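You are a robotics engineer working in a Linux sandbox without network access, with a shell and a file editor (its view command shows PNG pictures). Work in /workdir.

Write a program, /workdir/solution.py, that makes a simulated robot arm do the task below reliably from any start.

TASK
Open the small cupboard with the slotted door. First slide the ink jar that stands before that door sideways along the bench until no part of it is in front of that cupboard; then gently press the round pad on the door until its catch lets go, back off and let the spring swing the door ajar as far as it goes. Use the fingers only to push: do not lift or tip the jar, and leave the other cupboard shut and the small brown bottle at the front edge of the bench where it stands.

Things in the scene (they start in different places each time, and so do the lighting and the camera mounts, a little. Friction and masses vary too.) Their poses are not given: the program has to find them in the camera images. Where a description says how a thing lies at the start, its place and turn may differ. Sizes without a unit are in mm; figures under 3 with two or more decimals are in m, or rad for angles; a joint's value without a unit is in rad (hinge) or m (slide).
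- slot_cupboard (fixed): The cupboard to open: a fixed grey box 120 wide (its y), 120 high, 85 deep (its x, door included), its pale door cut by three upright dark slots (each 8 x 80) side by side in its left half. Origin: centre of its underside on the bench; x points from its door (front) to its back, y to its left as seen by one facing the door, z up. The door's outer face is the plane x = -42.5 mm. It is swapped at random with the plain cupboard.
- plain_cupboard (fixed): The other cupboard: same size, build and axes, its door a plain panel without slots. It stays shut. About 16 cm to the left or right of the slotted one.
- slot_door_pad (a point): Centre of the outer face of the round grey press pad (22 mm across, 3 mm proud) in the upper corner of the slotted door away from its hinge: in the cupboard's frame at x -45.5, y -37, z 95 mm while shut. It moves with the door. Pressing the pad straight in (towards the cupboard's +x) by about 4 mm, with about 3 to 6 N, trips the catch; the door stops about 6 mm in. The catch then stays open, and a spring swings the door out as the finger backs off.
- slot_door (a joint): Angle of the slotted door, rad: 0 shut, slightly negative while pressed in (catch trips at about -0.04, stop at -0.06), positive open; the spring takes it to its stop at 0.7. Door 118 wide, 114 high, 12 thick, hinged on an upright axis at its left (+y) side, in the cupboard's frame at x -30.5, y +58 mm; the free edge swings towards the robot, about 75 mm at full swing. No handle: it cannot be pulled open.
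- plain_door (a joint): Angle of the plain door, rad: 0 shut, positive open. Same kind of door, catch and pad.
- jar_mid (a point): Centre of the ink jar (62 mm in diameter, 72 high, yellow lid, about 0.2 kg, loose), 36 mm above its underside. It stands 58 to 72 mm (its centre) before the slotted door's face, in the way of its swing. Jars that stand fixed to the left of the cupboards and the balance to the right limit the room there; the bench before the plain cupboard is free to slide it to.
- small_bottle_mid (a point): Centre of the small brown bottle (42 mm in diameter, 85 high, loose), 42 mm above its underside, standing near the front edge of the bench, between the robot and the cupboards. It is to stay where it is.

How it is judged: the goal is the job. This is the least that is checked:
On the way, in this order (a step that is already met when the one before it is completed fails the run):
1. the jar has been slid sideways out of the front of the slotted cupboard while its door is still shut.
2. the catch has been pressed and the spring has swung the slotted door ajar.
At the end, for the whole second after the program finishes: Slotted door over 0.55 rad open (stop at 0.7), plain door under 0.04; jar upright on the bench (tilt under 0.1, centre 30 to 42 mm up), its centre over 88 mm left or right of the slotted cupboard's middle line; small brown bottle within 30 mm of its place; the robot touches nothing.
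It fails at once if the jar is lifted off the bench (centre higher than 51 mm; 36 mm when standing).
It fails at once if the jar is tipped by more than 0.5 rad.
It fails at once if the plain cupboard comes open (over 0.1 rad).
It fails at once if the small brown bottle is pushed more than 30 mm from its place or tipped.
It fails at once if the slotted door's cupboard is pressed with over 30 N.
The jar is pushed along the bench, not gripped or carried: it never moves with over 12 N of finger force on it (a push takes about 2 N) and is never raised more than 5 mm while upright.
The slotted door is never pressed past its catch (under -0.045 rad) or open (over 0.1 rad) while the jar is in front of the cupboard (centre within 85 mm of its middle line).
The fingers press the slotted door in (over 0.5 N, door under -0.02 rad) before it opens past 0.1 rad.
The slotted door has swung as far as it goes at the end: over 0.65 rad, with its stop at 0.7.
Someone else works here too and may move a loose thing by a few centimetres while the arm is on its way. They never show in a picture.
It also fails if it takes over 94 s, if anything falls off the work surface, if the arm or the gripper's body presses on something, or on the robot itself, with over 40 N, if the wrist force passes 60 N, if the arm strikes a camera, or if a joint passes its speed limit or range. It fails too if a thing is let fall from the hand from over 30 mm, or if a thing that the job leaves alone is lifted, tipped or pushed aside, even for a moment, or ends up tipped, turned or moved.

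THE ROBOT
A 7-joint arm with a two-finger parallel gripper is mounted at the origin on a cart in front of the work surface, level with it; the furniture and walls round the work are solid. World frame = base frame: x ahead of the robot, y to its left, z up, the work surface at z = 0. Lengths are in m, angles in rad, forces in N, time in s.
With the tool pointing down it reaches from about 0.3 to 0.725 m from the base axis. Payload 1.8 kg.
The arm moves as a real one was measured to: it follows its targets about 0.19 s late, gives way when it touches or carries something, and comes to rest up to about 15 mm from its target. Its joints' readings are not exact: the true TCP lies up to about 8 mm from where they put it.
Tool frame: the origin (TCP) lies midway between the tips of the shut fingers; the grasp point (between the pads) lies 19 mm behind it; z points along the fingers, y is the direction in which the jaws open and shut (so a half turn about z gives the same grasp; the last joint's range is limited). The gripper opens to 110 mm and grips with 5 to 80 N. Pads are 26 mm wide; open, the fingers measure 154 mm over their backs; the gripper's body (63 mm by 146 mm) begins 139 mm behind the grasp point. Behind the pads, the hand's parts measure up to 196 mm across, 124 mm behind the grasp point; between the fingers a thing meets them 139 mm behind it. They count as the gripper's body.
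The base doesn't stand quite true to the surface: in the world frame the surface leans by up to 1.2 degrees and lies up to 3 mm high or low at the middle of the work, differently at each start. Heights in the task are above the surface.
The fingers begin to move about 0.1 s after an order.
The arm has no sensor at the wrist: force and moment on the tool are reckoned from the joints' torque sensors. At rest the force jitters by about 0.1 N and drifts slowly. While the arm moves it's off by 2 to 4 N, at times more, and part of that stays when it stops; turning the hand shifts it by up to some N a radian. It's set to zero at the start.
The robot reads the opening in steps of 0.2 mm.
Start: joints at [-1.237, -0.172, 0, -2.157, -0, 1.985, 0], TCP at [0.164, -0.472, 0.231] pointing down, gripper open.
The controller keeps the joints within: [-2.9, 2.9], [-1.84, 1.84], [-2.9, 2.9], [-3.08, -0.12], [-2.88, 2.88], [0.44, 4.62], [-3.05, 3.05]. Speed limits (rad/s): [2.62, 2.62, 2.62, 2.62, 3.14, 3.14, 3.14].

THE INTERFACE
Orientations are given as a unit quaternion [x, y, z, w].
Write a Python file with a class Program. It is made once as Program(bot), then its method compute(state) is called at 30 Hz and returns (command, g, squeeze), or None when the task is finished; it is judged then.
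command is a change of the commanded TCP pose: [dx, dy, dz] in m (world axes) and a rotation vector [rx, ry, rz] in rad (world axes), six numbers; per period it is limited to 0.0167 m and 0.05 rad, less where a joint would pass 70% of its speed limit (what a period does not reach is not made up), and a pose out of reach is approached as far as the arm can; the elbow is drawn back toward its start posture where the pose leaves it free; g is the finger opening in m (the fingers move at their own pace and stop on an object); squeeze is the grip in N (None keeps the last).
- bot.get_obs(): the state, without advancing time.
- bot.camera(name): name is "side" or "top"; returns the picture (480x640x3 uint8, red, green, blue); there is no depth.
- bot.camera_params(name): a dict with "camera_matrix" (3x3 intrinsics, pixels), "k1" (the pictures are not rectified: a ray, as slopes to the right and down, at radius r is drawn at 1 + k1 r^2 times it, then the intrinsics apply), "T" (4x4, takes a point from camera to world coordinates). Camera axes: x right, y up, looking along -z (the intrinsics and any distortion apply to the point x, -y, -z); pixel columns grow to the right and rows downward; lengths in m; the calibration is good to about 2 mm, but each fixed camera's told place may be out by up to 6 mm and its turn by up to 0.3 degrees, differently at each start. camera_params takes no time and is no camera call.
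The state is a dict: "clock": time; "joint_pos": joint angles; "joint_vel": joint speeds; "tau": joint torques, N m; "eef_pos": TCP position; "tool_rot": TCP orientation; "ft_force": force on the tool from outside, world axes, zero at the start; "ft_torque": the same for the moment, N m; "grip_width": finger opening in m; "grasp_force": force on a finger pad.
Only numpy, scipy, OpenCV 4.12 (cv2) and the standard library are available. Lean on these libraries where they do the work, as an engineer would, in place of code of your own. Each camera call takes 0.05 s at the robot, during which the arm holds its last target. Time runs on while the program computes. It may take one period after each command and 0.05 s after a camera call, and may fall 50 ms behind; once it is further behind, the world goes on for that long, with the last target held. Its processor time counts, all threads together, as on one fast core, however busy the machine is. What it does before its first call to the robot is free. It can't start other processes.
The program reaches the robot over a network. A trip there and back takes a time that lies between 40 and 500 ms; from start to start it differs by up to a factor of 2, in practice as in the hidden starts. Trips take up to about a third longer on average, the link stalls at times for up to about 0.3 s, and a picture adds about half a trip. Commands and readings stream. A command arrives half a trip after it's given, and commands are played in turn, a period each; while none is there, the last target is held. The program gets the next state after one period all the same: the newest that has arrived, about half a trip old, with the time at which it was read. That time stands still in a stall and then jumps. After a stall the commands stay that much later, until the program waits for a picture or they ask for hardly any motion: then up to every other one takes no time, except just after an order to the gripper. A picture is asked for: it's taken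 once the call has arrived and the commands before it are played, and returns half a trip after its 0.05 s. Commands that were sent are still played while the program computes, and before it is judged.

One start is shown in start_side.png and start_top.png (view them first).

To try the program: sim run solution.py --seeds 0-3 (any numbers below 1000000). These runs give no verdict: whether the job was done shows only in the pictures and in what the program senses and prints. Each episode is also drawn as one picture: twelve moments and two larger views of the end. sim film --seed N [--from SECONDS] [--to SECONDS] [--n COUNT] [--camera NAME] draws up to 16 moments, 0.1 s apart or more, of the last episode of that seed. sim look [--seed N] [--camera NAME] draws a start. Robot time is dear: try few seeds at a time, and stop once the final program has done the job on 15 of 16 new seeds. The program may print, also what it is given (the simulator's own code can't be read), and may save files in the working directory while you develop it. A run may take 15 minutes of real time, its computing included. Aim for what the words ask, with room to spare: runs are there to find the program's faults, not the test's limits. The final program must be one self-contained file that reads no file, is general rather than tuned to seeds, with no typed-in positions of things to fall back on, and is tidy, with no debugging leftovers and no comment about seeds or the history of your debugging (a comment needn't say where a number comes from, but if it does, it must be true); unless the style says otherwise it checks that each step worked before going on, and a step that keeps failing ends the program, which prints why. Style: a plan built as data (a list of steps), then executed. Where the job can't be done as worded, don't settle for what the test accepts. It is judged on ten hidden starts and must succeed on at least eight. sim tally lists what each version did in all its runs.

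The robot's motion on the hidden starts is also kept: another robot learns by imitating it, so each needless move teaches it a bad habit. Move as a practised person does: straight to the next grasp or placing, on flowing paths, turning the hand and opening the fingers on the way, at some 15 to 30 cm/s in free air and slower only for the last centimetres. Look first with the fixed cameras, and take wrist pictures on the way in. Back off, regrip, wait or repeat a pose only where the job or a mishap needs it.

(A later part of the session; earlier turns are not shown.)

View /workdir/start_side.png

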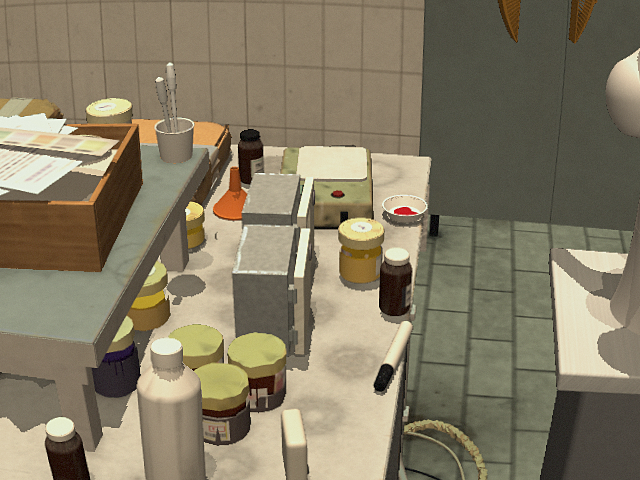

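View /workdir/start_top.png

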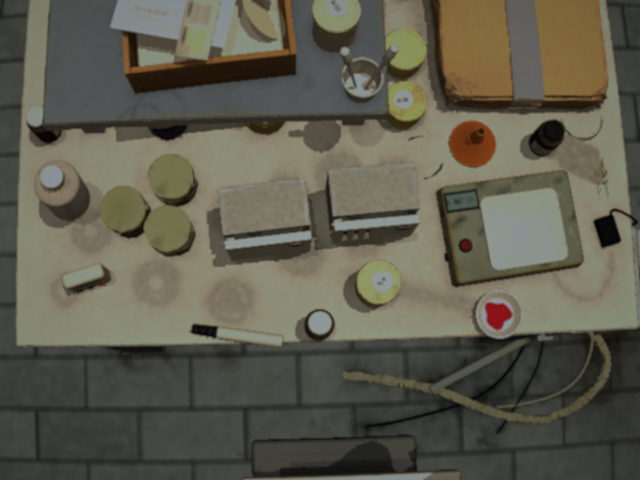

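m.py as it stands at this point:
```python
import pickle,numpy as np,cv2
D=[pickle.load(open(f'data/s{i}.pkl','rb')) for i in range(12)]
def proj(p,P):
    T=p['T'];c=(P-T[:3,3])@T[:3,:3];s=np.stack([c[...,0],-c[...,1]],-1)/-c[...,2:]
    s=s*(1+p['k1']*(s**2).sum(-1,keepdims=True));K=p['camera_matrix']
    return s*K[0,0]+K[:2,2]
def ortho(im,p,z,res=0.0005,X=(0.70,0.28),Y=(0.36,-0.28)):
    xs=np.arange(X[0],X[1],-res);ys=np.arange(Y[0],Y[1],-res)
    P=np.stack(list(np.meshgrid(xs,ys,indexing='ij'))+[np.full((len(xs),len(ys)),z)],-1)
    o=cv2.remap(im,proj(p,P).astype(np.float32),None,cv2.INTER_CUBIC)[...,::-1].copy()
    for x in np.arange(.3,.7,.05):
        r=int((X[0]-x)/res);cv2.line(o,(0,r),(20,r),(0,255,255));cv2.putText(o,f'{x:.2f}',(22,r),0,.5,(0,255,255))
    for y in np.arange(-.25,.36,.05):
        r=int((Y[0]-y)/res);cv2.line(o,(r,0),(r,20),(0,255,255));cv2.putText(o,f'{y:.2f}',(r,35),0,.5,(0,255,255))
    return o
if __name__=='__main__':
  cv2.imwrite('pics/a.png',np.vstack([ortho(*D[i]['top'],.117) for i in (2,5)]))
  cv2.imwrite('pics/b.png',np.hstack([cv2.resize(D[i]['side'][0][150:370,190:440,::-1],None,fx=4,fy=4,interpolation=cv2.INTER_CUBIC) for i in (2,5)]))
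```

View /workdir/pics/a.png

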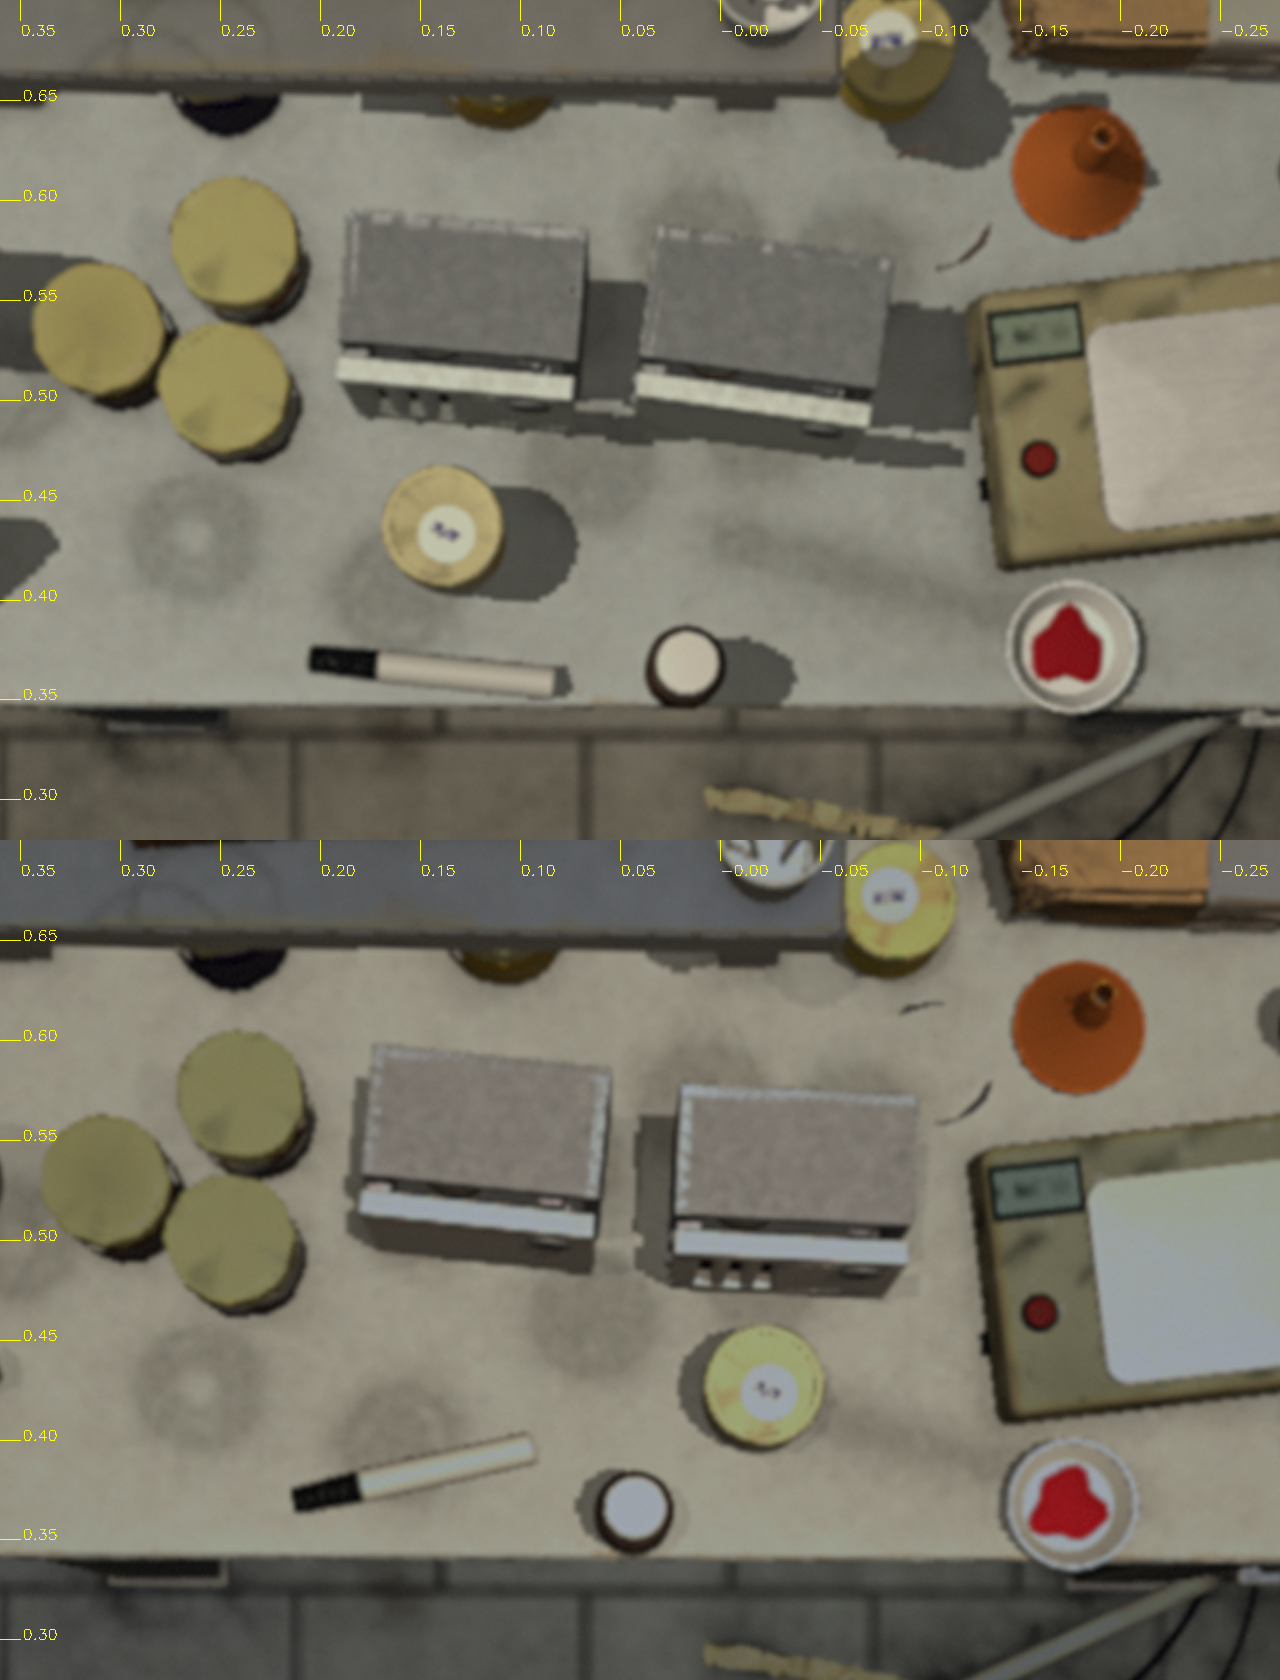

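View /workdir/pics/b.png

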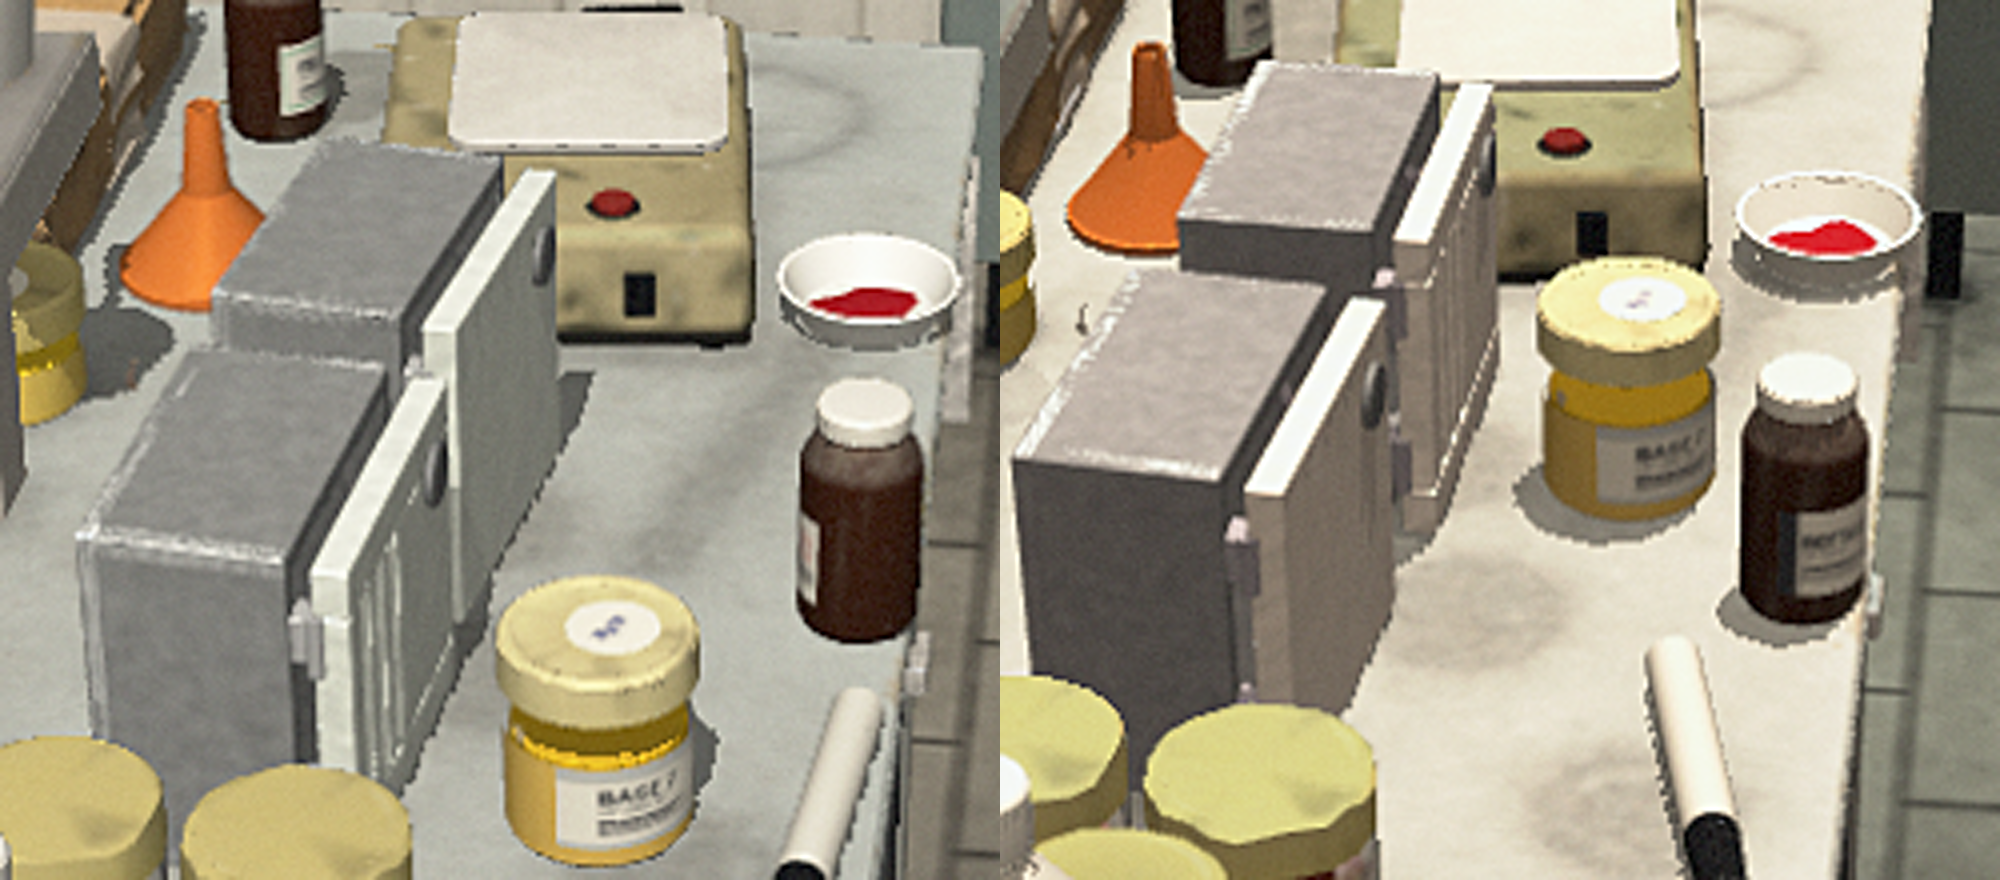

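```bash
cd /workdir; cat > probe.py <<'E'
import numpy as np, pickle
from scipy.spatial.transform import Rotation as R
R0=R.from_matrix(np.array([[0,-1,0],[-1,0,0],[0,0,-1.]]).T)
class Program:
    def __init__(s,bot):
        s.bot=bot; s.g=s.run(); s.log=[]; s.pics=[]; s.w=.11
    def move(s,p,r,T):
        n=int(T*30);p0=s.p.copy();rv=(r*s.r.inv()).as_rotvec();u0=0
        for i in range(1,n+1):
            t=i/n;u=t**3*(10-15*t+6*t*t);d=(np.array(p)-p0)*(u-u0);s.p=s.p+d;s.r=R.from_rotvec(rv*(u-u0))*s.r
            yield np.r_[d,rv*(u-u0)];u0=u
    def shot(s):
        for i in range(30): yield np.zeros(6)
        d={n:(s.bot.camera(n),s.bot.camera_params(n)) for n in('top','side')};d['st']=s.bot.get_obs();s.pics.append(d)
        print((s.st['eef_pos']-s.p).round(4),(R.from_quat(s.st['tool_rot'])*s.r.inv()).as_rotvec().round(3),s.st['joint_pos'].round(2),s.st['ft_force'].round(1),s.st['grip_width'])
    def run(s):
        s.p=s.st['eef_pos'].copy();s.r=R.from_quat(s.st['tool_rot']);s.w=.03
        yield from s.move([.42,-.1,.16],R.from_euler('x',20,degrees=True)*R0,2.6); yield from s.shot()
        yield from s.move([.42,.19,.16],R.from_euler('x',-20,degrees=True)*R0,2); yield from s.shot()
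        s.w=0
        yield from s.move([.44,.09,.14],R.from_euler('y',-30,degrees=True)*R0,1.6); yield from s.shot()
        yield from s.move([.44,-.07,.14],R.from_euler('y',-30,degrees=True)*R.from_euler('z',90,degrees=True)*R0,2.5); yield from s.shot()
        pickle.dump((s.log,s.pics),open('data/probe.pkl','wb'))
    def compute(s,st):
        s.st=st;c=next(s.g,None)
        if c is None: return None
        s.log.append((st,s.p.copy()))
        return c,s.w,20
E
sim run probe.py --seeds 2
python3 -c "
import pickle,cv2,numpy as np
l,p=pickle.load(open('data/probe.pkl','rb'))
cv2.imwrite('pics/a.png',np.vstack([np.hstack([d['top'][0],d['side'][0]]) for d in p])[...,::-1])
for st,c in l[:200:4]: print(round(st['clock'],3),c.round(4),st['eef_pos'].round(4),st['ft_force'].round(1))
"
```

View /workdir/pics/a.png

```text
seed 2: ran (17.11 s)
  peaks (forces smoothed over 0.04 s; joint_speed as a share of its limit): {'wrist_N': 1.58, 'joint_speed': 0.42}
  printed:
    [-0.0092  0.0007 -0.0003] [-0.001  0.01   0.013] [-0.68 -0.19  0.21 -2.37  0.37  1.98  0.9 ] [ 1.4 -3.1  0.2] 0.03008
    [-0.0029 -0.0012 -0.0035] [0.014 0.001 0.007] [ 0.02 -0.06  0.58 -2.22 -0.26  1.96  2.29] [-1.3 -0.8  0.3] 0.03008
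    [-0.0047  0.0005 -0.0066] [-0.003  0.031 -0.014] [ 0.15 -0.58  0.09 -3.01 -0.31  2.9   2.1 ] [-0.2 -1.9 -2.1] 0.00047
    [-0.002   0.002  -0.0044] [ 0.012 -0.    -0.012] [ 0.26 -0.69 -0.73 -3.   -0.86  2.86  0.35] [ 0.7  1.9 -0.5] 0.00047
seed 2 drawn, picture: /workdir/pics/film_13_2.png
1 run
0.0 [ 0.1635 -0.4713  0.2301] [ 0.1635 -0.4714  0.2301] [0. 0. 0.]
0.025 [ 0.1641 -0.4705  0.23  ] [ 0.1635 -0.4714  0.2301] [-0. -0. -0.]
0.158 [ 0.1668 -0.4666  0.2292] [ 0.1634 -0.4713  0.2301] [-0.1 -0.  -0.1]
0.292 [ 0.1726 -0.4582  0.2276] [ 0.1635 -0.4713  0.2301] [ 0.1 -0.  -0.1]
0.425 [ 0.1821 -0.4444  0.225 ] [ 0.1634 -0.4713  0.2301] [ 0.1 -0.2  0.1]
0.558 [ 0.1955 -0.425   0.2214] [ 0.1639 -0.4703  0.2292] [-0.7 -1.   0.7]
0.692 [ 0.2125 -0.4003  0.2167] [ 0.1675 -0.4666  0.2267] [ 0.6  0.3 -0.2]
0.825 [ 0.2327 -0.3711  0.2112] [ 0.1763 -0.4583  0.2224] [-0.6 -2.3 -0.6]
0.958 [ 0.2553 -0.3384  0.205 ] [ 0.1902 -0.4425  0.2177] [-1.4 -1.6  0.8]
1.092 [ 0.2794 -0.3035  0.1984] [ 0.208  -0.4196  0.2133] [-1.6 -2.3  0.9]
1.217 [ 0.304  -0.2679  0.1917] [ 0.2274 -0.3931  0.209 ] [-0.4 -0.6  0.6]
1.35 [ 0.3282 -0.233   0.1851] [ 0.2503 -0.3608  0.2037] [-0.4 -1.7 -0. ]
1.492 [ 0.3508 -0.2002  0.1789] [ 0.2762 -0.3234  0.1971] [-0.7 -2.4 -0.6]
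1.625 [ 0.3709 -0.171   0.1734] [ 0.301  -0.287   0.1903] [-1.9 -2.2 -1.5]
1.758 [ 0.388  -0.1464  0.1688] [ 0.3246 -0.2505  0.1837] [ 0.4 -2.7 -2.1]
1.892 [ 0.4014 -0.127   0.1651] [ 0.345  -0.2149  0.1789] [-0.3 -0.8  0. ]
2.025 [ 0.4109 -0.1132  0.1625] [ 0.3623 -0.1823  0.1757] [ 0.4 -2.6 -0.2]
2.158 [ 0.4167 -0.1048  0.1609] [ 0.3768 -0.1545  0.1724] [ 0.  -1.6 -0. ]
2.292 [ 0.4194 -0.1009  0.1602] [ 0.3891 -0.1333  0.1681] [-0.5 -0.7  0.3]
2.425 [ 0.42 -0.1   0.16] [ 0.3984 -0.1182  0.1638] [-0.2 -1.8 -0.4]
2.558 [ 0.42 -0.1   0.16] [ 0.4044 -0.1082  0.1603] [-0.1 -0.5 -2.1]
2.692 [ 0.42 -0.1   0.16] [ 0.4077 -0.1025  0.1583] [ 0.  -2.4  0.8]
2.825 [ 0.42 -0.1   0.16] [ 0.4088 -0.1007  0.1579] [ 0.7 -2.1  0.8]
2.958 [ 0.42 -0.1   0.16] [ 0.4091 -0.1007  0.1584] [ 0.3 -1.7 -0.8]
3.092 [ 0.42 -0.1   0.16] [ 0.4094 -0.1008  0.1589] [ 0.5 -2.5 -0.8]
3.225 [ 0.42 -0.1   0.16] [ 0.4098 -0.1005  0.1593] [ 0.7 -2.5 -0.3]
3.358 [ 0.42 -0.1   0.16] [ 0.4103 -0.0999  0.1595] [ 1.3 -2.5  0.1]
3.492 [ 0.42 -0.1   0.16] [ 0.4108 -0.0993  0.1597] [ 1.4 -3.1  0.2]
4.4 [ 0.42   -0.0985  0.16  ] [ 0.4119 -0.0979  0.16  ] [ 1.5 -2.8  1.7]
4.533 [ 0.42   -0.0923  0.16  ] [ 0.4119 -0.0979  0.16  ] [ 1.5 -2.7  1.9]
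4.667 [ 0.42   -0.0793  0.16  ] [ 0.412  -0.0979  0.1601] [ 1.5 -2.9  1.7]
4.8 [ 0.42   -0.0589  0.16  ] [ 0.4128 -0.0971  0.1603] [ 1.9 -3.1  1. ]
4.933 [ 0.42   -0.0318  0.16  ] [ 0.4159 -0.093   0.1603] [-0.  -3.1  0.6]
5.067 [0.42   0.0005 0.16  ] [ 0.4201 -0.0839  0.1589] [-0.2 -3.7 -0.6]
5.2 [0.42   0.0359 0.16  ] [ 0.4231 -0.0664  0.157 ] [-1.2 -3.9 -0.3]
5.333 [0.42  0.072 0.16 ] [ 0.4248 -0.0389  0.1567] [-0.3 -3.5 -0.5]
5.467 [0.42   0.1062 0.16  ] [ 0.4243 -0.0044  0.1577] [ 0.2 -4.5 -0.6]
5.6 [0.42   0.1361 0.16  ] [0.4214 0.0327 0.159 ] [ 1.1 -2.4 -0.8]
5.733 [0.42 0.16 0.16] [0.4163 0.0681 0.159 ] [ 0.5 -3.1  0.5]
5.867 [0.42   0.1767 0.16  ] [0.4125 0.0988 0.1581] [-0.5 -2.7  0.4]
6.0 [0.42   0.1862 0.16  ] [0.4122 0.1264 0.1587] [-0.2 -0.5  0.1]
6.133 [0.42   0.1897 0.16  ] [0.4113 0.1501 0.1595] [-0.5 -1.8  0.4]
6.267 [0.42 0.19 0.16] [0.412  0.1685 0.1597] [ 0.5 -2.5 -1.2]
6.4 [0.42 0.19 0.16] [0.4139 0.1809 0.1585] [-0.1 -1.   0.4]
6.533 [0.42 0.19 0.16] [0.4154 0.188  0.1565] [-1.4 -1.9  0.1]
6.667 [0.42 0.19 0.16] [0.4167 0.1896 0.1552] [-1.7 -1.2 -0.1]
6.8 [0.42 0.19 0.16] [0.4175 0.1887 0.155 ] [ 0.  -1.5 -0.7]
6.933 [0.42 0.19 0.16] [0.4176 0.1883 0.1556] [-0.2 -0.9 -0.2]
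7.067 [0.42 0.19 0.16] [0.4174 0.1885 0.156 ] [-0.5 -1.3 -0.1]
7.2 [0.42 0.19 0.16] [0.4172 0.1887 0.1564] [-1.1 -0.9  0.3]
```

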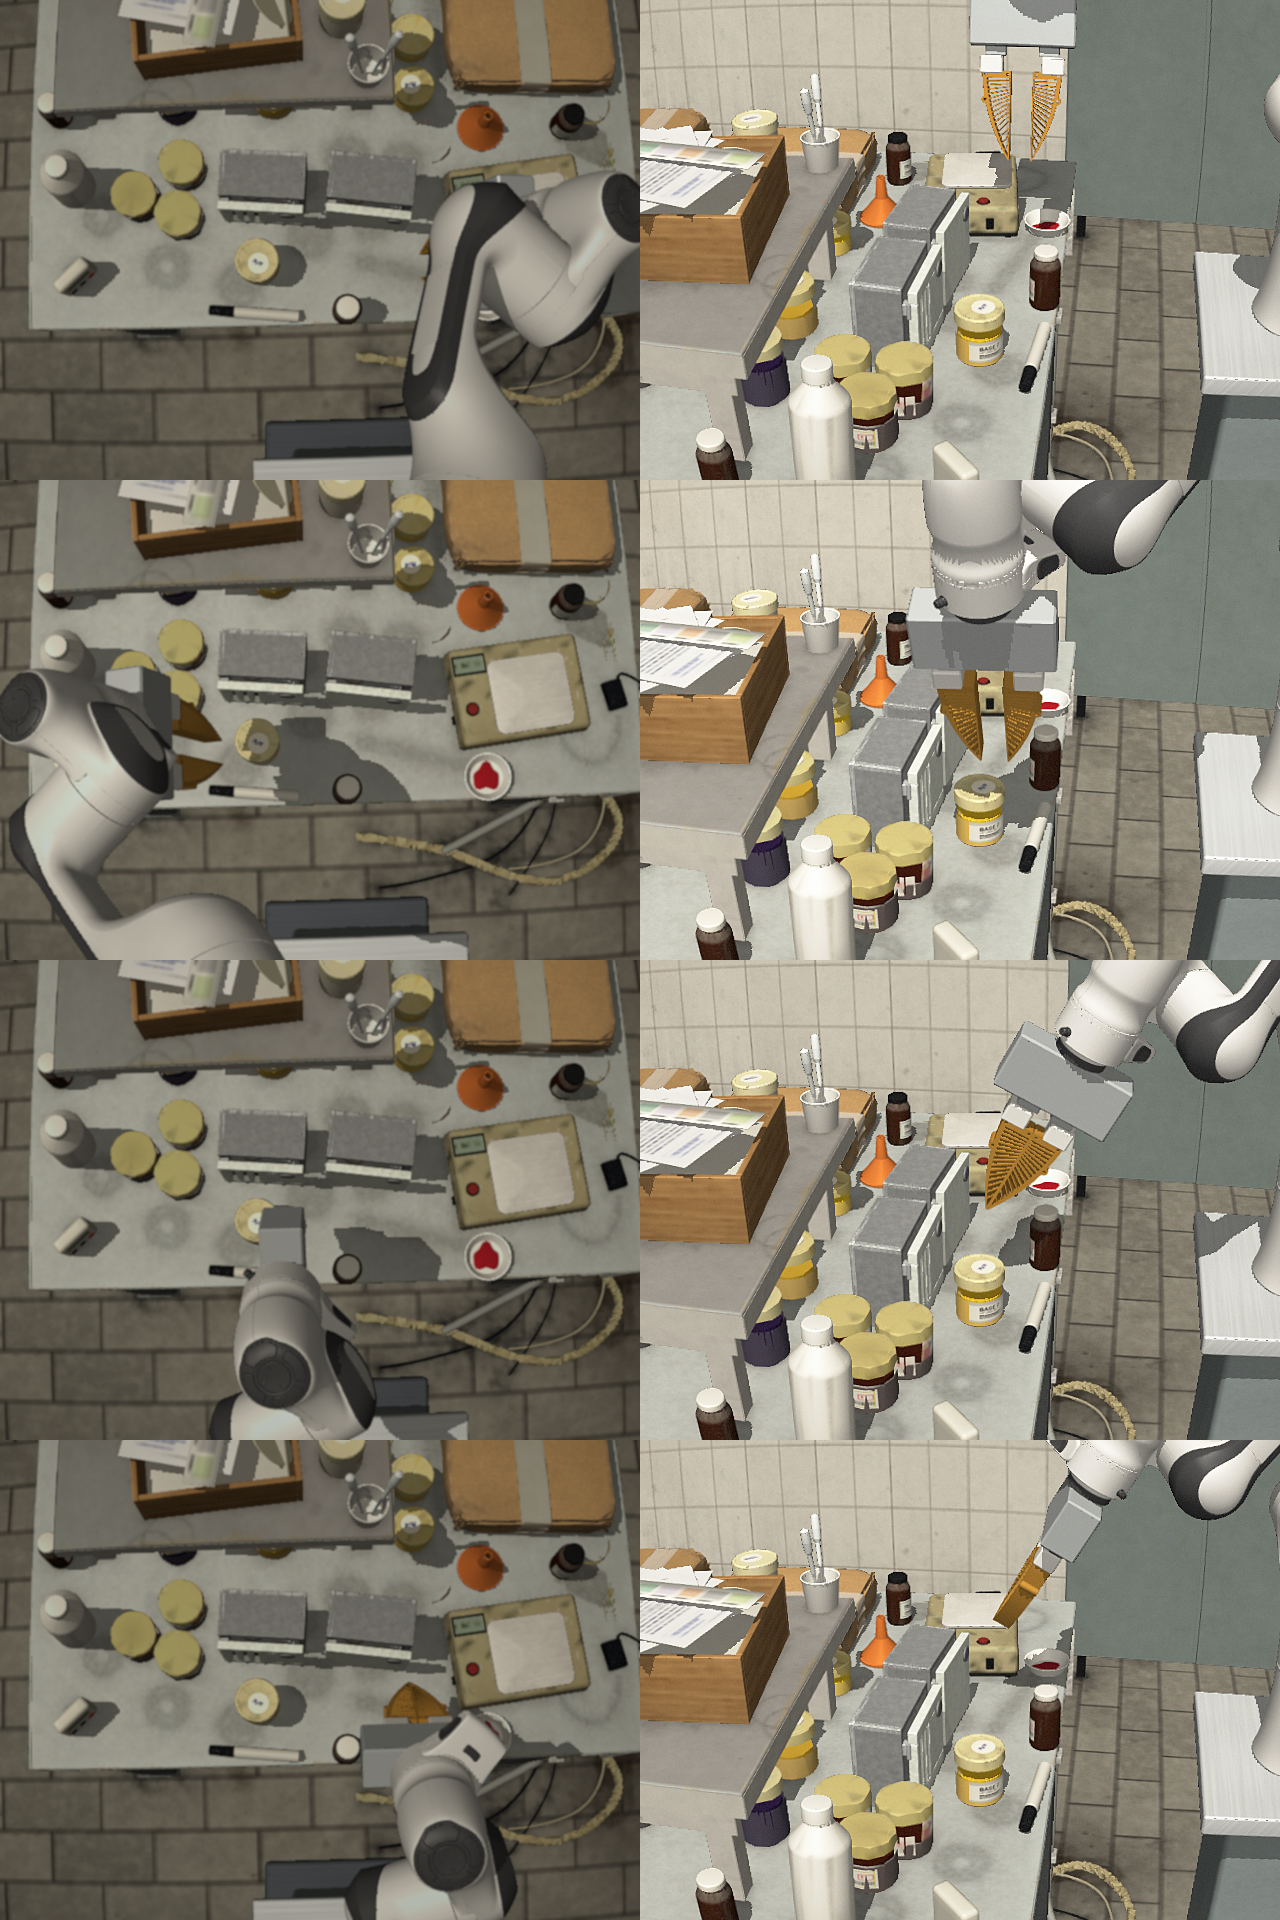

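```bash
cd /workdir; cat > m2.py <<'E'
from m import *
from scipy.spatial.transform import Rotation as R
l,p=pickle.load(open('data/probe.pkl','rb'))
def plane(d,n,ax,off):
    Rm=R.from_quat(d['st']['tool_rot']).as_matrix();t=d['st']['eef_pos']
    zs=np.arange(-.17,.03,.00025);ys=np.arange(-.075,.075,.00025)
    Z,Y=np.meshgrid(zs,ys,indexing='ij');O=np.full_like(Z,off)
    P=np.stack([O,Y,Z] if ax=='y' else [Y,O,Z],-1)@Rm.T+t
    o=cv2.remap(d[n][0],proj(d[n][1],P).astype(np.float32),None,cv2.INTER_CUBIC)[...,::-1].copy()
    for r in range(0,800,40):
        for c in range(20,600,40): cv2.circle(o,(c,r),1 if (c,r)!=(300,680) else 4,(255,0,0),-1)
    return o
cv2.imwrite('pics/a.png',np.vstack([np.hstack([plane(p[0],'side','y',-.0),plane(p[1],'side','y',0),plane(p[2],'side','y',0)]),np.hstack([plane(p[3],'side','x',0),plane(p[1],'top','y',-.01),plane(p[3],'top','y',.01)])]))
E
python3 m2.py
```

View /workdir/pics/a.png

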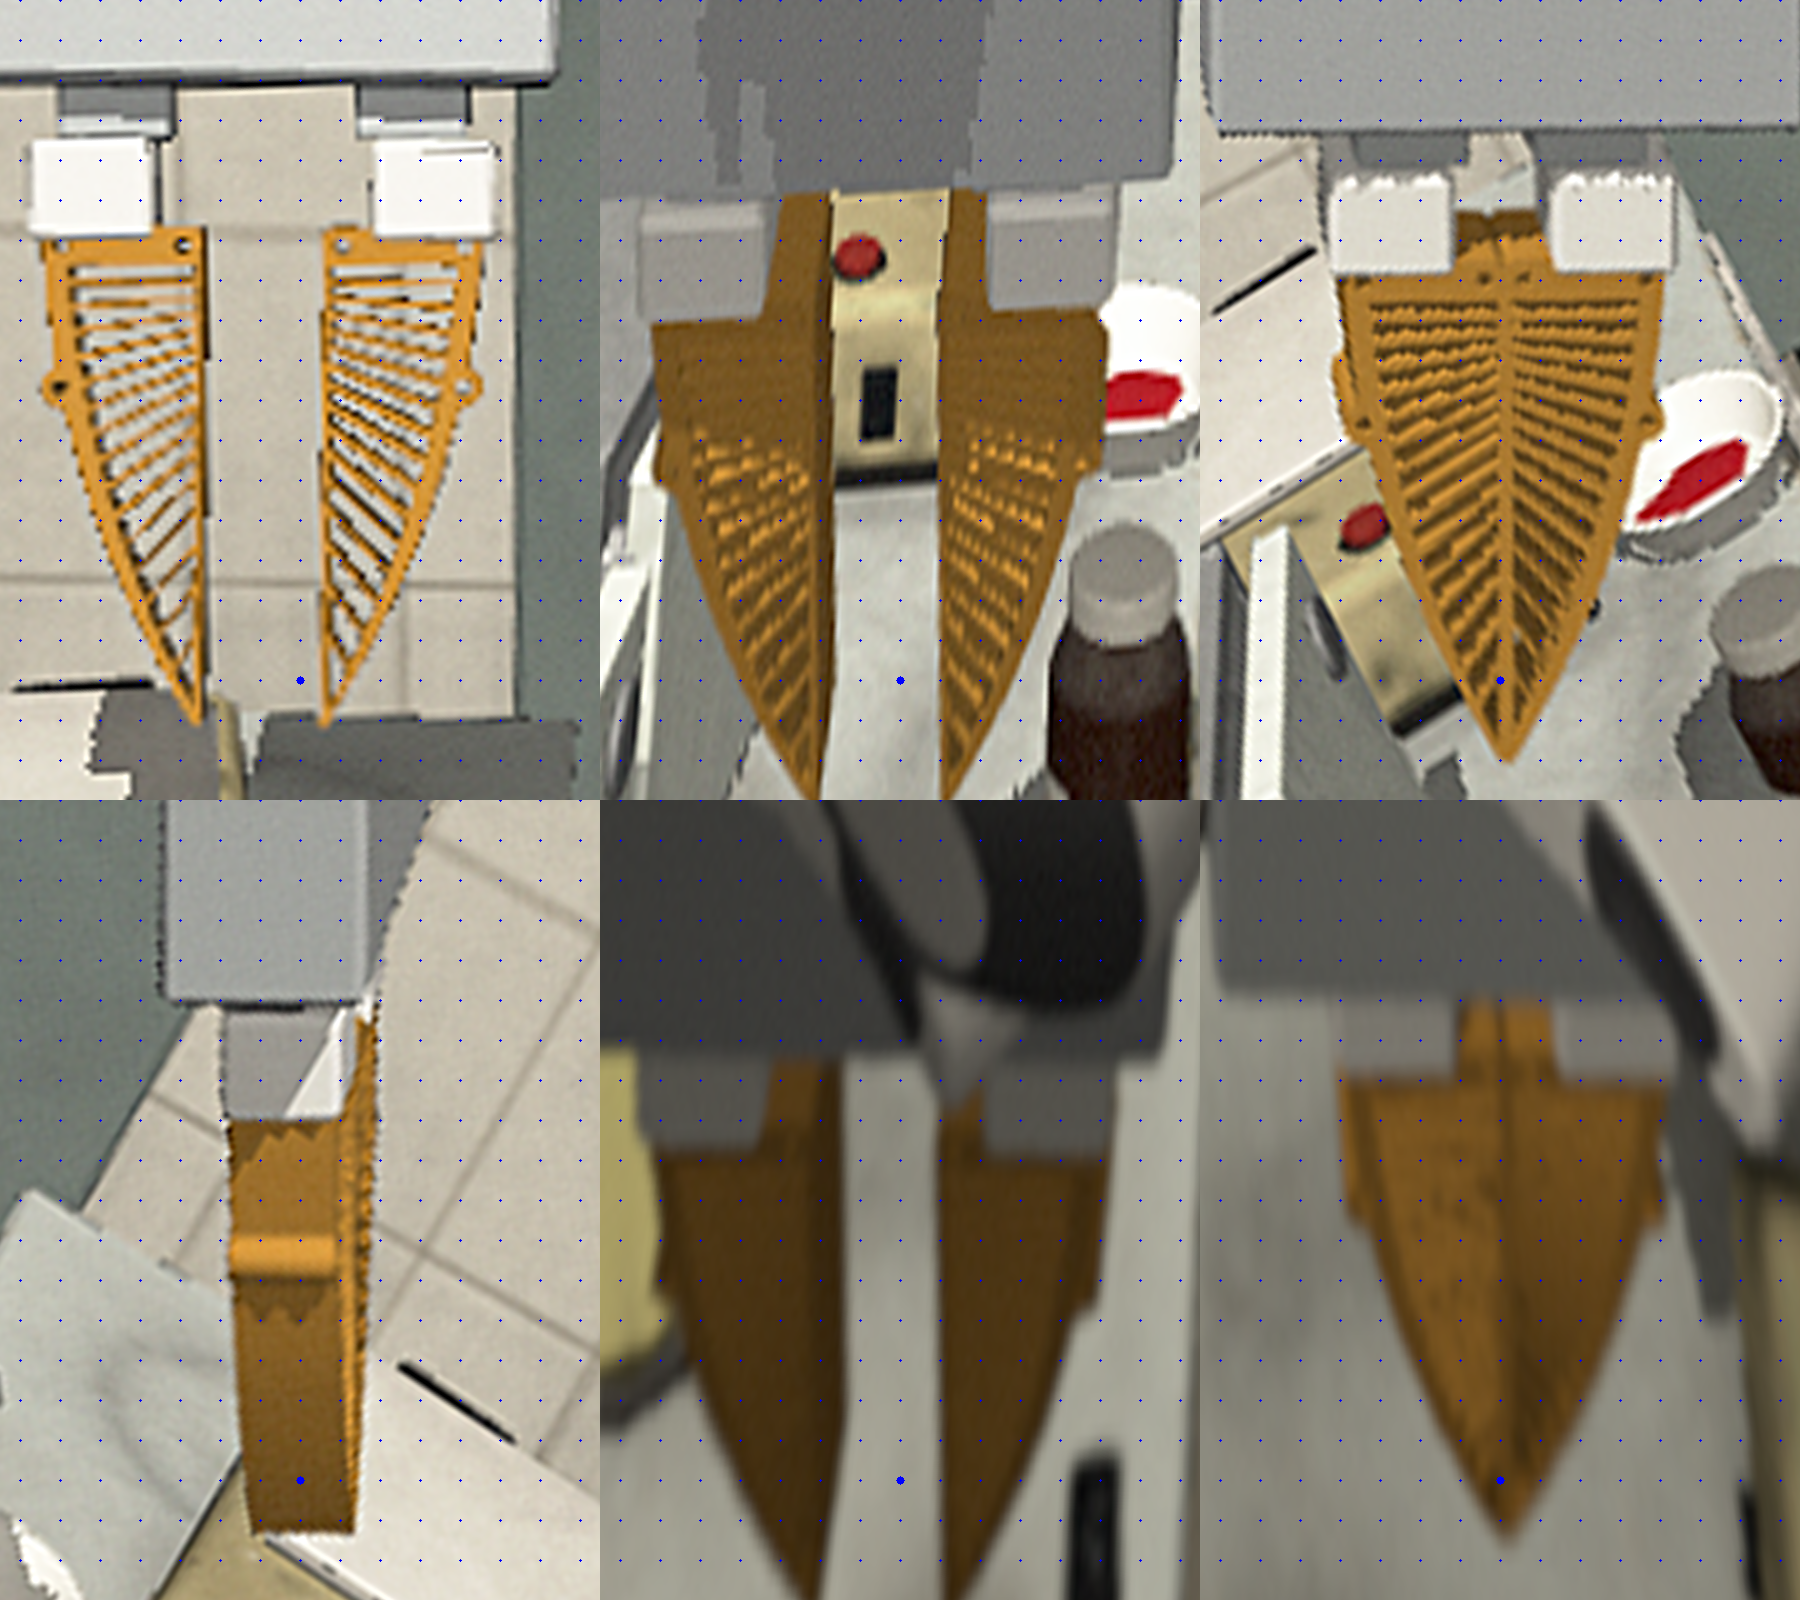

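```bash
cd /workdir; cat > vis.py <<'E'
import cv2
import numpy as np
from scipy import ndimage, optimize
from scipy.spatial.transform import Rotation

# Sizes of things, m. Cupboard frame: x from door to back, y to the left, z up.
DOOR_FACE, DOOR_THICK, DOOR_HALF, DOOR_TOP = -0.0425, 0.012, 0.059, 0.117
BOX_BACK, BOX_HALF, BOX_TOP = 0.0425, 0.060, 0.120
HINGE = np.array([-0.0305, 0.058, 0.0])
PAD = np.array([-0.0455, -0.037, 0.095])
JAR_R, JAR_TOP = 0.031, 0.072
BOTTLE_R, BOTTLE_SHOULDER, CAP_R, BOTTLE_TOP = 0.021, 0.068, 0.016, 0.085
PEN_R, PEN_CAP, PEN_BARREL = 0.008, 0.035, 0.094

MM = 0.001
UP = np.array([0.0, 0.0, 1.0])


class Failure(Exception):
    """A step did not do what it should."""


def turn(angle):
    return Rotation.from_rotvec(angle * UP)


def unit(v):
    return v / np.linalg.norm(v)


# ---------------------------------------------------------------- pictures

class Picture:
    """One camera picture with its calibration."""

    def __init__(self, rgb, params):
        self.rgb = rgb.astype(np.float32)
        self.params = params

    def project(self, points):
        T, K = self.params["T"], self.params["camera_matrix"]
        c = (points - T[:3, 3]) @ T[:3, :3]
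        slope = c[..., :2] * [1, -1] / -c[..., 2:]
        slope = slope * (1 + self.params["k1"] * (slope ** 2).sum(-1, keepdims=True))
        return slope * np.diag(K)[:2] + K[:2, 2]

    def colours(self, points):
        """Colours seen at an array of world points."""
        pixels = self.project(points).astype(np.float32)
        grid = pixels.reshape(-1, pixels.shape[-2], 2)
        seen = cv2.remap(self.rgb, grid, None, cv2.INTER_LINEAR, borderMode=cv2.BORDER_REPLICATE)
        return seen.reshape(pixels.shape[:-1] + (3,))

    def plan_view(self, centre, half_size, height, step=MM):
        """World points of a level grid, and the colours seen there."""
        x, y = (c + np.arange(-h, h + step / 2, step) for c, h in zip(centre, half_size))
        points = np.stack(np.broadcast_arrays(x[:, None], y[None, :], height), -1)
        return points, self.colours(points)


def brightness(rgb):
    return np.log(rgb.mean(-1) + 8)


def yellowness(rgb):
    return np.log((rgb[..., :2].mean(-1) + 8) / (rgb[..., 2] + 8))


def block(x_range, y_range, height):
    """Points filling a level rectangle."""
    x, y = (np.linspace(a, b, int(abs(b - a) / MM) + 1) for a, b in (x_range, y_range))
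    return np.stack(np.broadcast_arrays(x[:, None], y[None, :], height), -1).reshape(-1, 3)


def ring(radius, height, count=48):
    a = np.linspace(0, 2 * np.pi, count, endpoint=False)
    return np.c_[radius * np.cos(a), radius * np.sin(a), np.full(count, height)]


def mean_over(image, offsets, step):
    """At each cell of a plan view, the mean of the image over the given offsets."""
    cells = np.round(offsets[:, :2] / step).astype(int)
    reach = np.abs(cells).max(0)
    kernel = np.zeros(2 * reach + 1, np.float32)
    np.add.at(kernel, tuple((cells + reach).T), 1 / len(cells))
    return cv2.filter2D(image, -1, kernel, borderType=cv2.BORDER_REPLICATE)


def peak(score):
    return np.unravel_index(np.argmax(score), score.shape)


def polish(score, start, steps):
    """Climb from start to the nearest maximum of score."""
    start, steps = np.asarray(start, float), np.asarray(steps, float)
    simplex = np.vstack([np.zeros(len(start)), np.eye(len(start))])
    best = optimize.minimize(lambda u: -score(start + u * steps), simplex[0], method="Nelder-Mead",
                             options=dict(initial_simplex=simplex, xatol=0.05, fatol=1e-3))
    return start + best.x * steps, -best.fun


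class Cupboard:
    def __init__(self, x, y, yaw):
        self.origin, self.yaw = np.array([x, y, 0.0]), yaw
        self.axes = turn(yaw).as_matrix()

    def world(self, points):
        return np.asarray(points) @ self.axes.T + self.origin

    def local(self, points):
        return (points - self.origin) @ self.axes


def door_strip(near, far):
    """A strip along the door's upper edge, between two depths behind its face."""
    return block((DOOR_FACE + near, DOOR_FACE + far), (-DOOR_HALF + 2 * MM, DOOR_HALF - 2 * MM), DOOR_TOP)


def door_outline(inset):
    """The four sides of the door's upper edge, drawn in by inset."""
    x0, x1, y = DOOR_FACE, DOOR_FACE + DOOR_THICK, DOOR_HALF
    along, across = (-y + 3 * MM, y - 3 * MM), (x0 + 2 * MM, x1 - 2 * MM)
    ends = [block(across, (end, end), DOOR_TOP) for end in (inset - y, y - inset)]
    return np.vstack([block((x, x), along, DOOR_TOP) for x in (x0 + inset, x1 - inset)] + 3 * ends)


def find_cupboards(top):
    """Both cupboards, from the pale upper edges of their doors."""
    step = 2 * MM
    points, rgb = top.plan_view((0.52, 0.0), (0.2, 0.36), DOOR_TOP, step)
    light = brightness(rgb)
    yaws = np.arange(-0.3, 0.31, 0.05)
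    strips = door_strip(2 * MM, 10 * MM), door_strip(-7 * MM, -2 * MM), door_strip(14 * MM, 18 * MM)
    scores = []
    for yaw in yaws:
        edge, face, gap = (mean_over(light, turn(yaw).apply(s), step) for s in strips)
        scores.append(edge - np.maximum(face, gap))
    scores = np.array(scores)
    outline = np.array([door_outline(1.5 * MM), door_outline(-1.5 * MM)])

    def contrast(pose):
        inner, outer = brightness(top.colours(Cupboard(*pose).world(outline)))
        return np.mean(inner - outer)

    found = []
    for _ in range(2):
        k, i, j = peak(scores)
        if DEBUG: print('door', scores[k, i, j].round(2), end=' ')
        if scores[k, i, j] < 0.2:
            raise Failure("two cupboard doors cannot be seen")
        pose, _ = polish(contrast, [*points[i, j, :2], yaws[k]], [2 * MM, 2 * MM, 0.02])
        found.append(Cupboard(*pose))
        scores[:, np.linalg.norm(points - points[i, j], axis=-1) < 2 * BOX_HALF] = 0
    if DEBUG: print('next', scores.max().round(2), end=' ')
    return found


def slot_marks(top, cupboard):
    """How streaked the left half of the door's face is, seen from above."""
    y, z = np.arange(0, 0.05, MM), np.arange(0.012, 0.06, 2 * MM)
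    face = np.stack(np.broadcast_arrays(DOOR_FACE, y[None, :], z[:, None]), -1)
    light = brightness(top.colours(cupboard.world(face)))
    return np.std(light - ndimage.uniform_filter1d(light, 15, axis=1))


def find_disc(top, near, half_size, height, radius, feature, margin=1.5 * MM):
    """Centre and contrast of the level disc whose feature stands out most all round its rim."""
    points, rgb = top.plan_view(near, np.add(half_size, radius), height)
    image = feature(rgb)
    inner, outer = ring(radius - 2 * margin, 0), ring(radius + 2 * margin, 0)
    sectors = [mean_over(image, i, MM) - mean_over(image, o, MM)
               for i, o in zip(np.split(inner, 6), np.split(outer, 6))]
    score = np.sort(sectors, axis=0)[:4].mean(0)
    score[(np.abs(points[..., :2] - near[:2]) > half_size).any(-1)] = -1
    rims = np.array([ring(radius - margin, height), ring(radius + margin, height)])

    def contrast(xy):
        inside, outside = feature(top.colours(rims + [*xy, 0]))
        return np.mean(inside - outside)

    xy, _ = polish(contrast, points[peak(score)][:2], [MM, MM])
    return np.array([*xy, 0.0]), score.max()


def find_jar(top, near, half_size):
    centre, contrast = find_disc(top, near, half_size, JAR_TOP, JAR_R, yellowness)
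    if DEBUG: print('jar', contrast.round(2), end=' ')
    if contrast < 0.12:
        raise Failure("the jar cannot be seen")
    return centre


def find_bottle(top, near, half_size):
    centre, contrast = find_disc(top, near, half_size, BOTTLE_TOP, CAP_R, brightness, MM)
    if DEBUG: print('bot', contrast.round(2), end=' ')
    return centre if contrast > 0.4 else None
DEBUG=True
E
cat > t.py <<'E'
import pickle,glob,time
from vis import *
np.set_printoptions(precision=3,suppress=True,linewidth=200)
for i in range(12):
    d=pickle.load(open(f'data/s{i}.pkl','rb'));t=time.time()
    top=Picture(*d['top']);c=find_cupboards(top);m=[slot_marks(top,k) for k in c]
    s,p=c if m[0]>m[1] else c[::-1]
    j=find_jar(top,s.world([-.1075,0,0]),(.04,.06))
    b=find_bottle(top,(s.origin+p.origin)/2-[.18,0,0],(.07,.16))
    print(np.array(m),round(time.time()-t,2));print('  ',i,s.origin[:2],round(s.yaw,3),'plain',s.local(p.origin)[:2],round(p.yaw-s.yaw,3),'jar',j[:2],s.local(j)[:2],'bottle',b[:2],s.local(b)[:2])
E
python3 t.py
```

```text
door 0.8 door 0.7 next 0.41 jar 0.17 bot 0.98 [0.061 0.007] 0.41
   0 [0.584 0.101] -0.105 plain [ 0.007 -0.148] 0.028 jar [0.484 0.128] [-0.102  0.016] bottle [0.364 0.033] [-0.212 -0.091]
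door 0.87 door 0.83 next 0.39 jar 0.23 bot 1.03 [0.1   0.005] 0.38
   1 [ 0.576 -0.029] 0.088 plain [0.004 0.156] -0.013 jar [ 0.459 -0.025] [-0.116  0.014] bottle [0.365 0.016] [-0.206  0.063]
door 0.95 door 0.93 next 0.49 jar 0.23 bot 0.99 [0.118 0.015] 0.38
   2 [0.547 0.122] -0.087 plain [ 0.002 -0.144] -0.052 jar [0.441 0.141] [-0.107  0.01 ] bottle [0.371 0.015] [-0.166 -0.122]
door 0.87 door 0.79 next 0.43 jar 0.24 bot 1.07 [0.196 0.008] 0.38
   3 [ 0.573 -0.05 ] 0.017 plain [0.008 0.156] -0.042 jar [ 0.459 -0.057] [-0.114 -0.004] bottle [0.364 0.029] [-0.207  0.083]
door 0.84 door 0.81 next 0.49 jar 0.17 bot 0.98 [0.222 0.005] 0.38
   4 [ 0.574 -0.04 ] 0.003 plain [-0.003  0.147] -0.036 jar [ 0.47  -0.039] [-0.105  0.001] bottle [0.357 0.034] [-0.217  0.075]
door 0.95 door 0.93 next 0.53 jar 0.19 bot 0.96 [0.22  0.012] 0.39
   5 [ 0.533 -0.032] -0.047 plain [0.009 0.15 ] -0.062 jar [ 0.432 -0.023] [-0.102  0.004] bottle [0.368 0.043] [-0.168  0.067]
door 0.69 door 0.68 next 0.36 jar 0.17 bot 0.78 [0.005 0.175] 0.4
   6 [0.553 0.116] -0.025 plain [ 0.01  -0.153] -0.018 jar [0.439 0.096] [-0.114 -0.023] bottle [0.372 0.037] [-0.18  -0.084]
door 1.1 door 0.95 next 0.48 jar 0.22 bot 1.06 [0.165 0.008] 0.41
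   7 [ 0.566 -0.005] -0.057 plain [0.003 0.148] 0.039 jar [ 0.455 -0.008] [-0.111 -0.009] bottle [0.365 0.019] [-0.202  0.013]
door 0.87 door 0.83 next 0.47 jar 0.16 bot 1.01 [0.204 0.009] 0.4
   8 [0.553 0.135] 0.056 plain [ 0.008 -0.148] -0.019 jar [0.441 0.115] [-0.113 -0.014] bottle [0.361 0.037] [-0.197 -0.087]
door 0.97 door 0.96 next 0.46 jar 0.15 bot 0.94 [0.006 0.157] 0.39
   9 [ 0.557 -0.033] 0.056 plain [-0.004  0.147] 0.046 jar [ 0.443 -0.038] [-0.114  0.001] bottle [0.376 0.052] [-0.176  0.095]
door 0.67 door 0.64 next 0.48 jar 0.21 bot 0.86 [0.115 0.004] 0.39
   10 [0.585 0.117] -0.079 plain [ 0.001 -0.16 ] 0.043 jar [0.485 0.143] [-0.102  0.017] bottle [0.369 0.042] [-0.209 -0.093]
door 0.88 door 0.84 next 0.31 jar 0.23 bot 0.92 [0.005 0.129] 0.4
   11 [0.565 0.115] -0.098 plain [-0.006 -0.147] -0.042 jar [0.457 0.117] [-0.108 -0.008] bottle [ 0.354 -0.001] [-0.198 -0.136]
```

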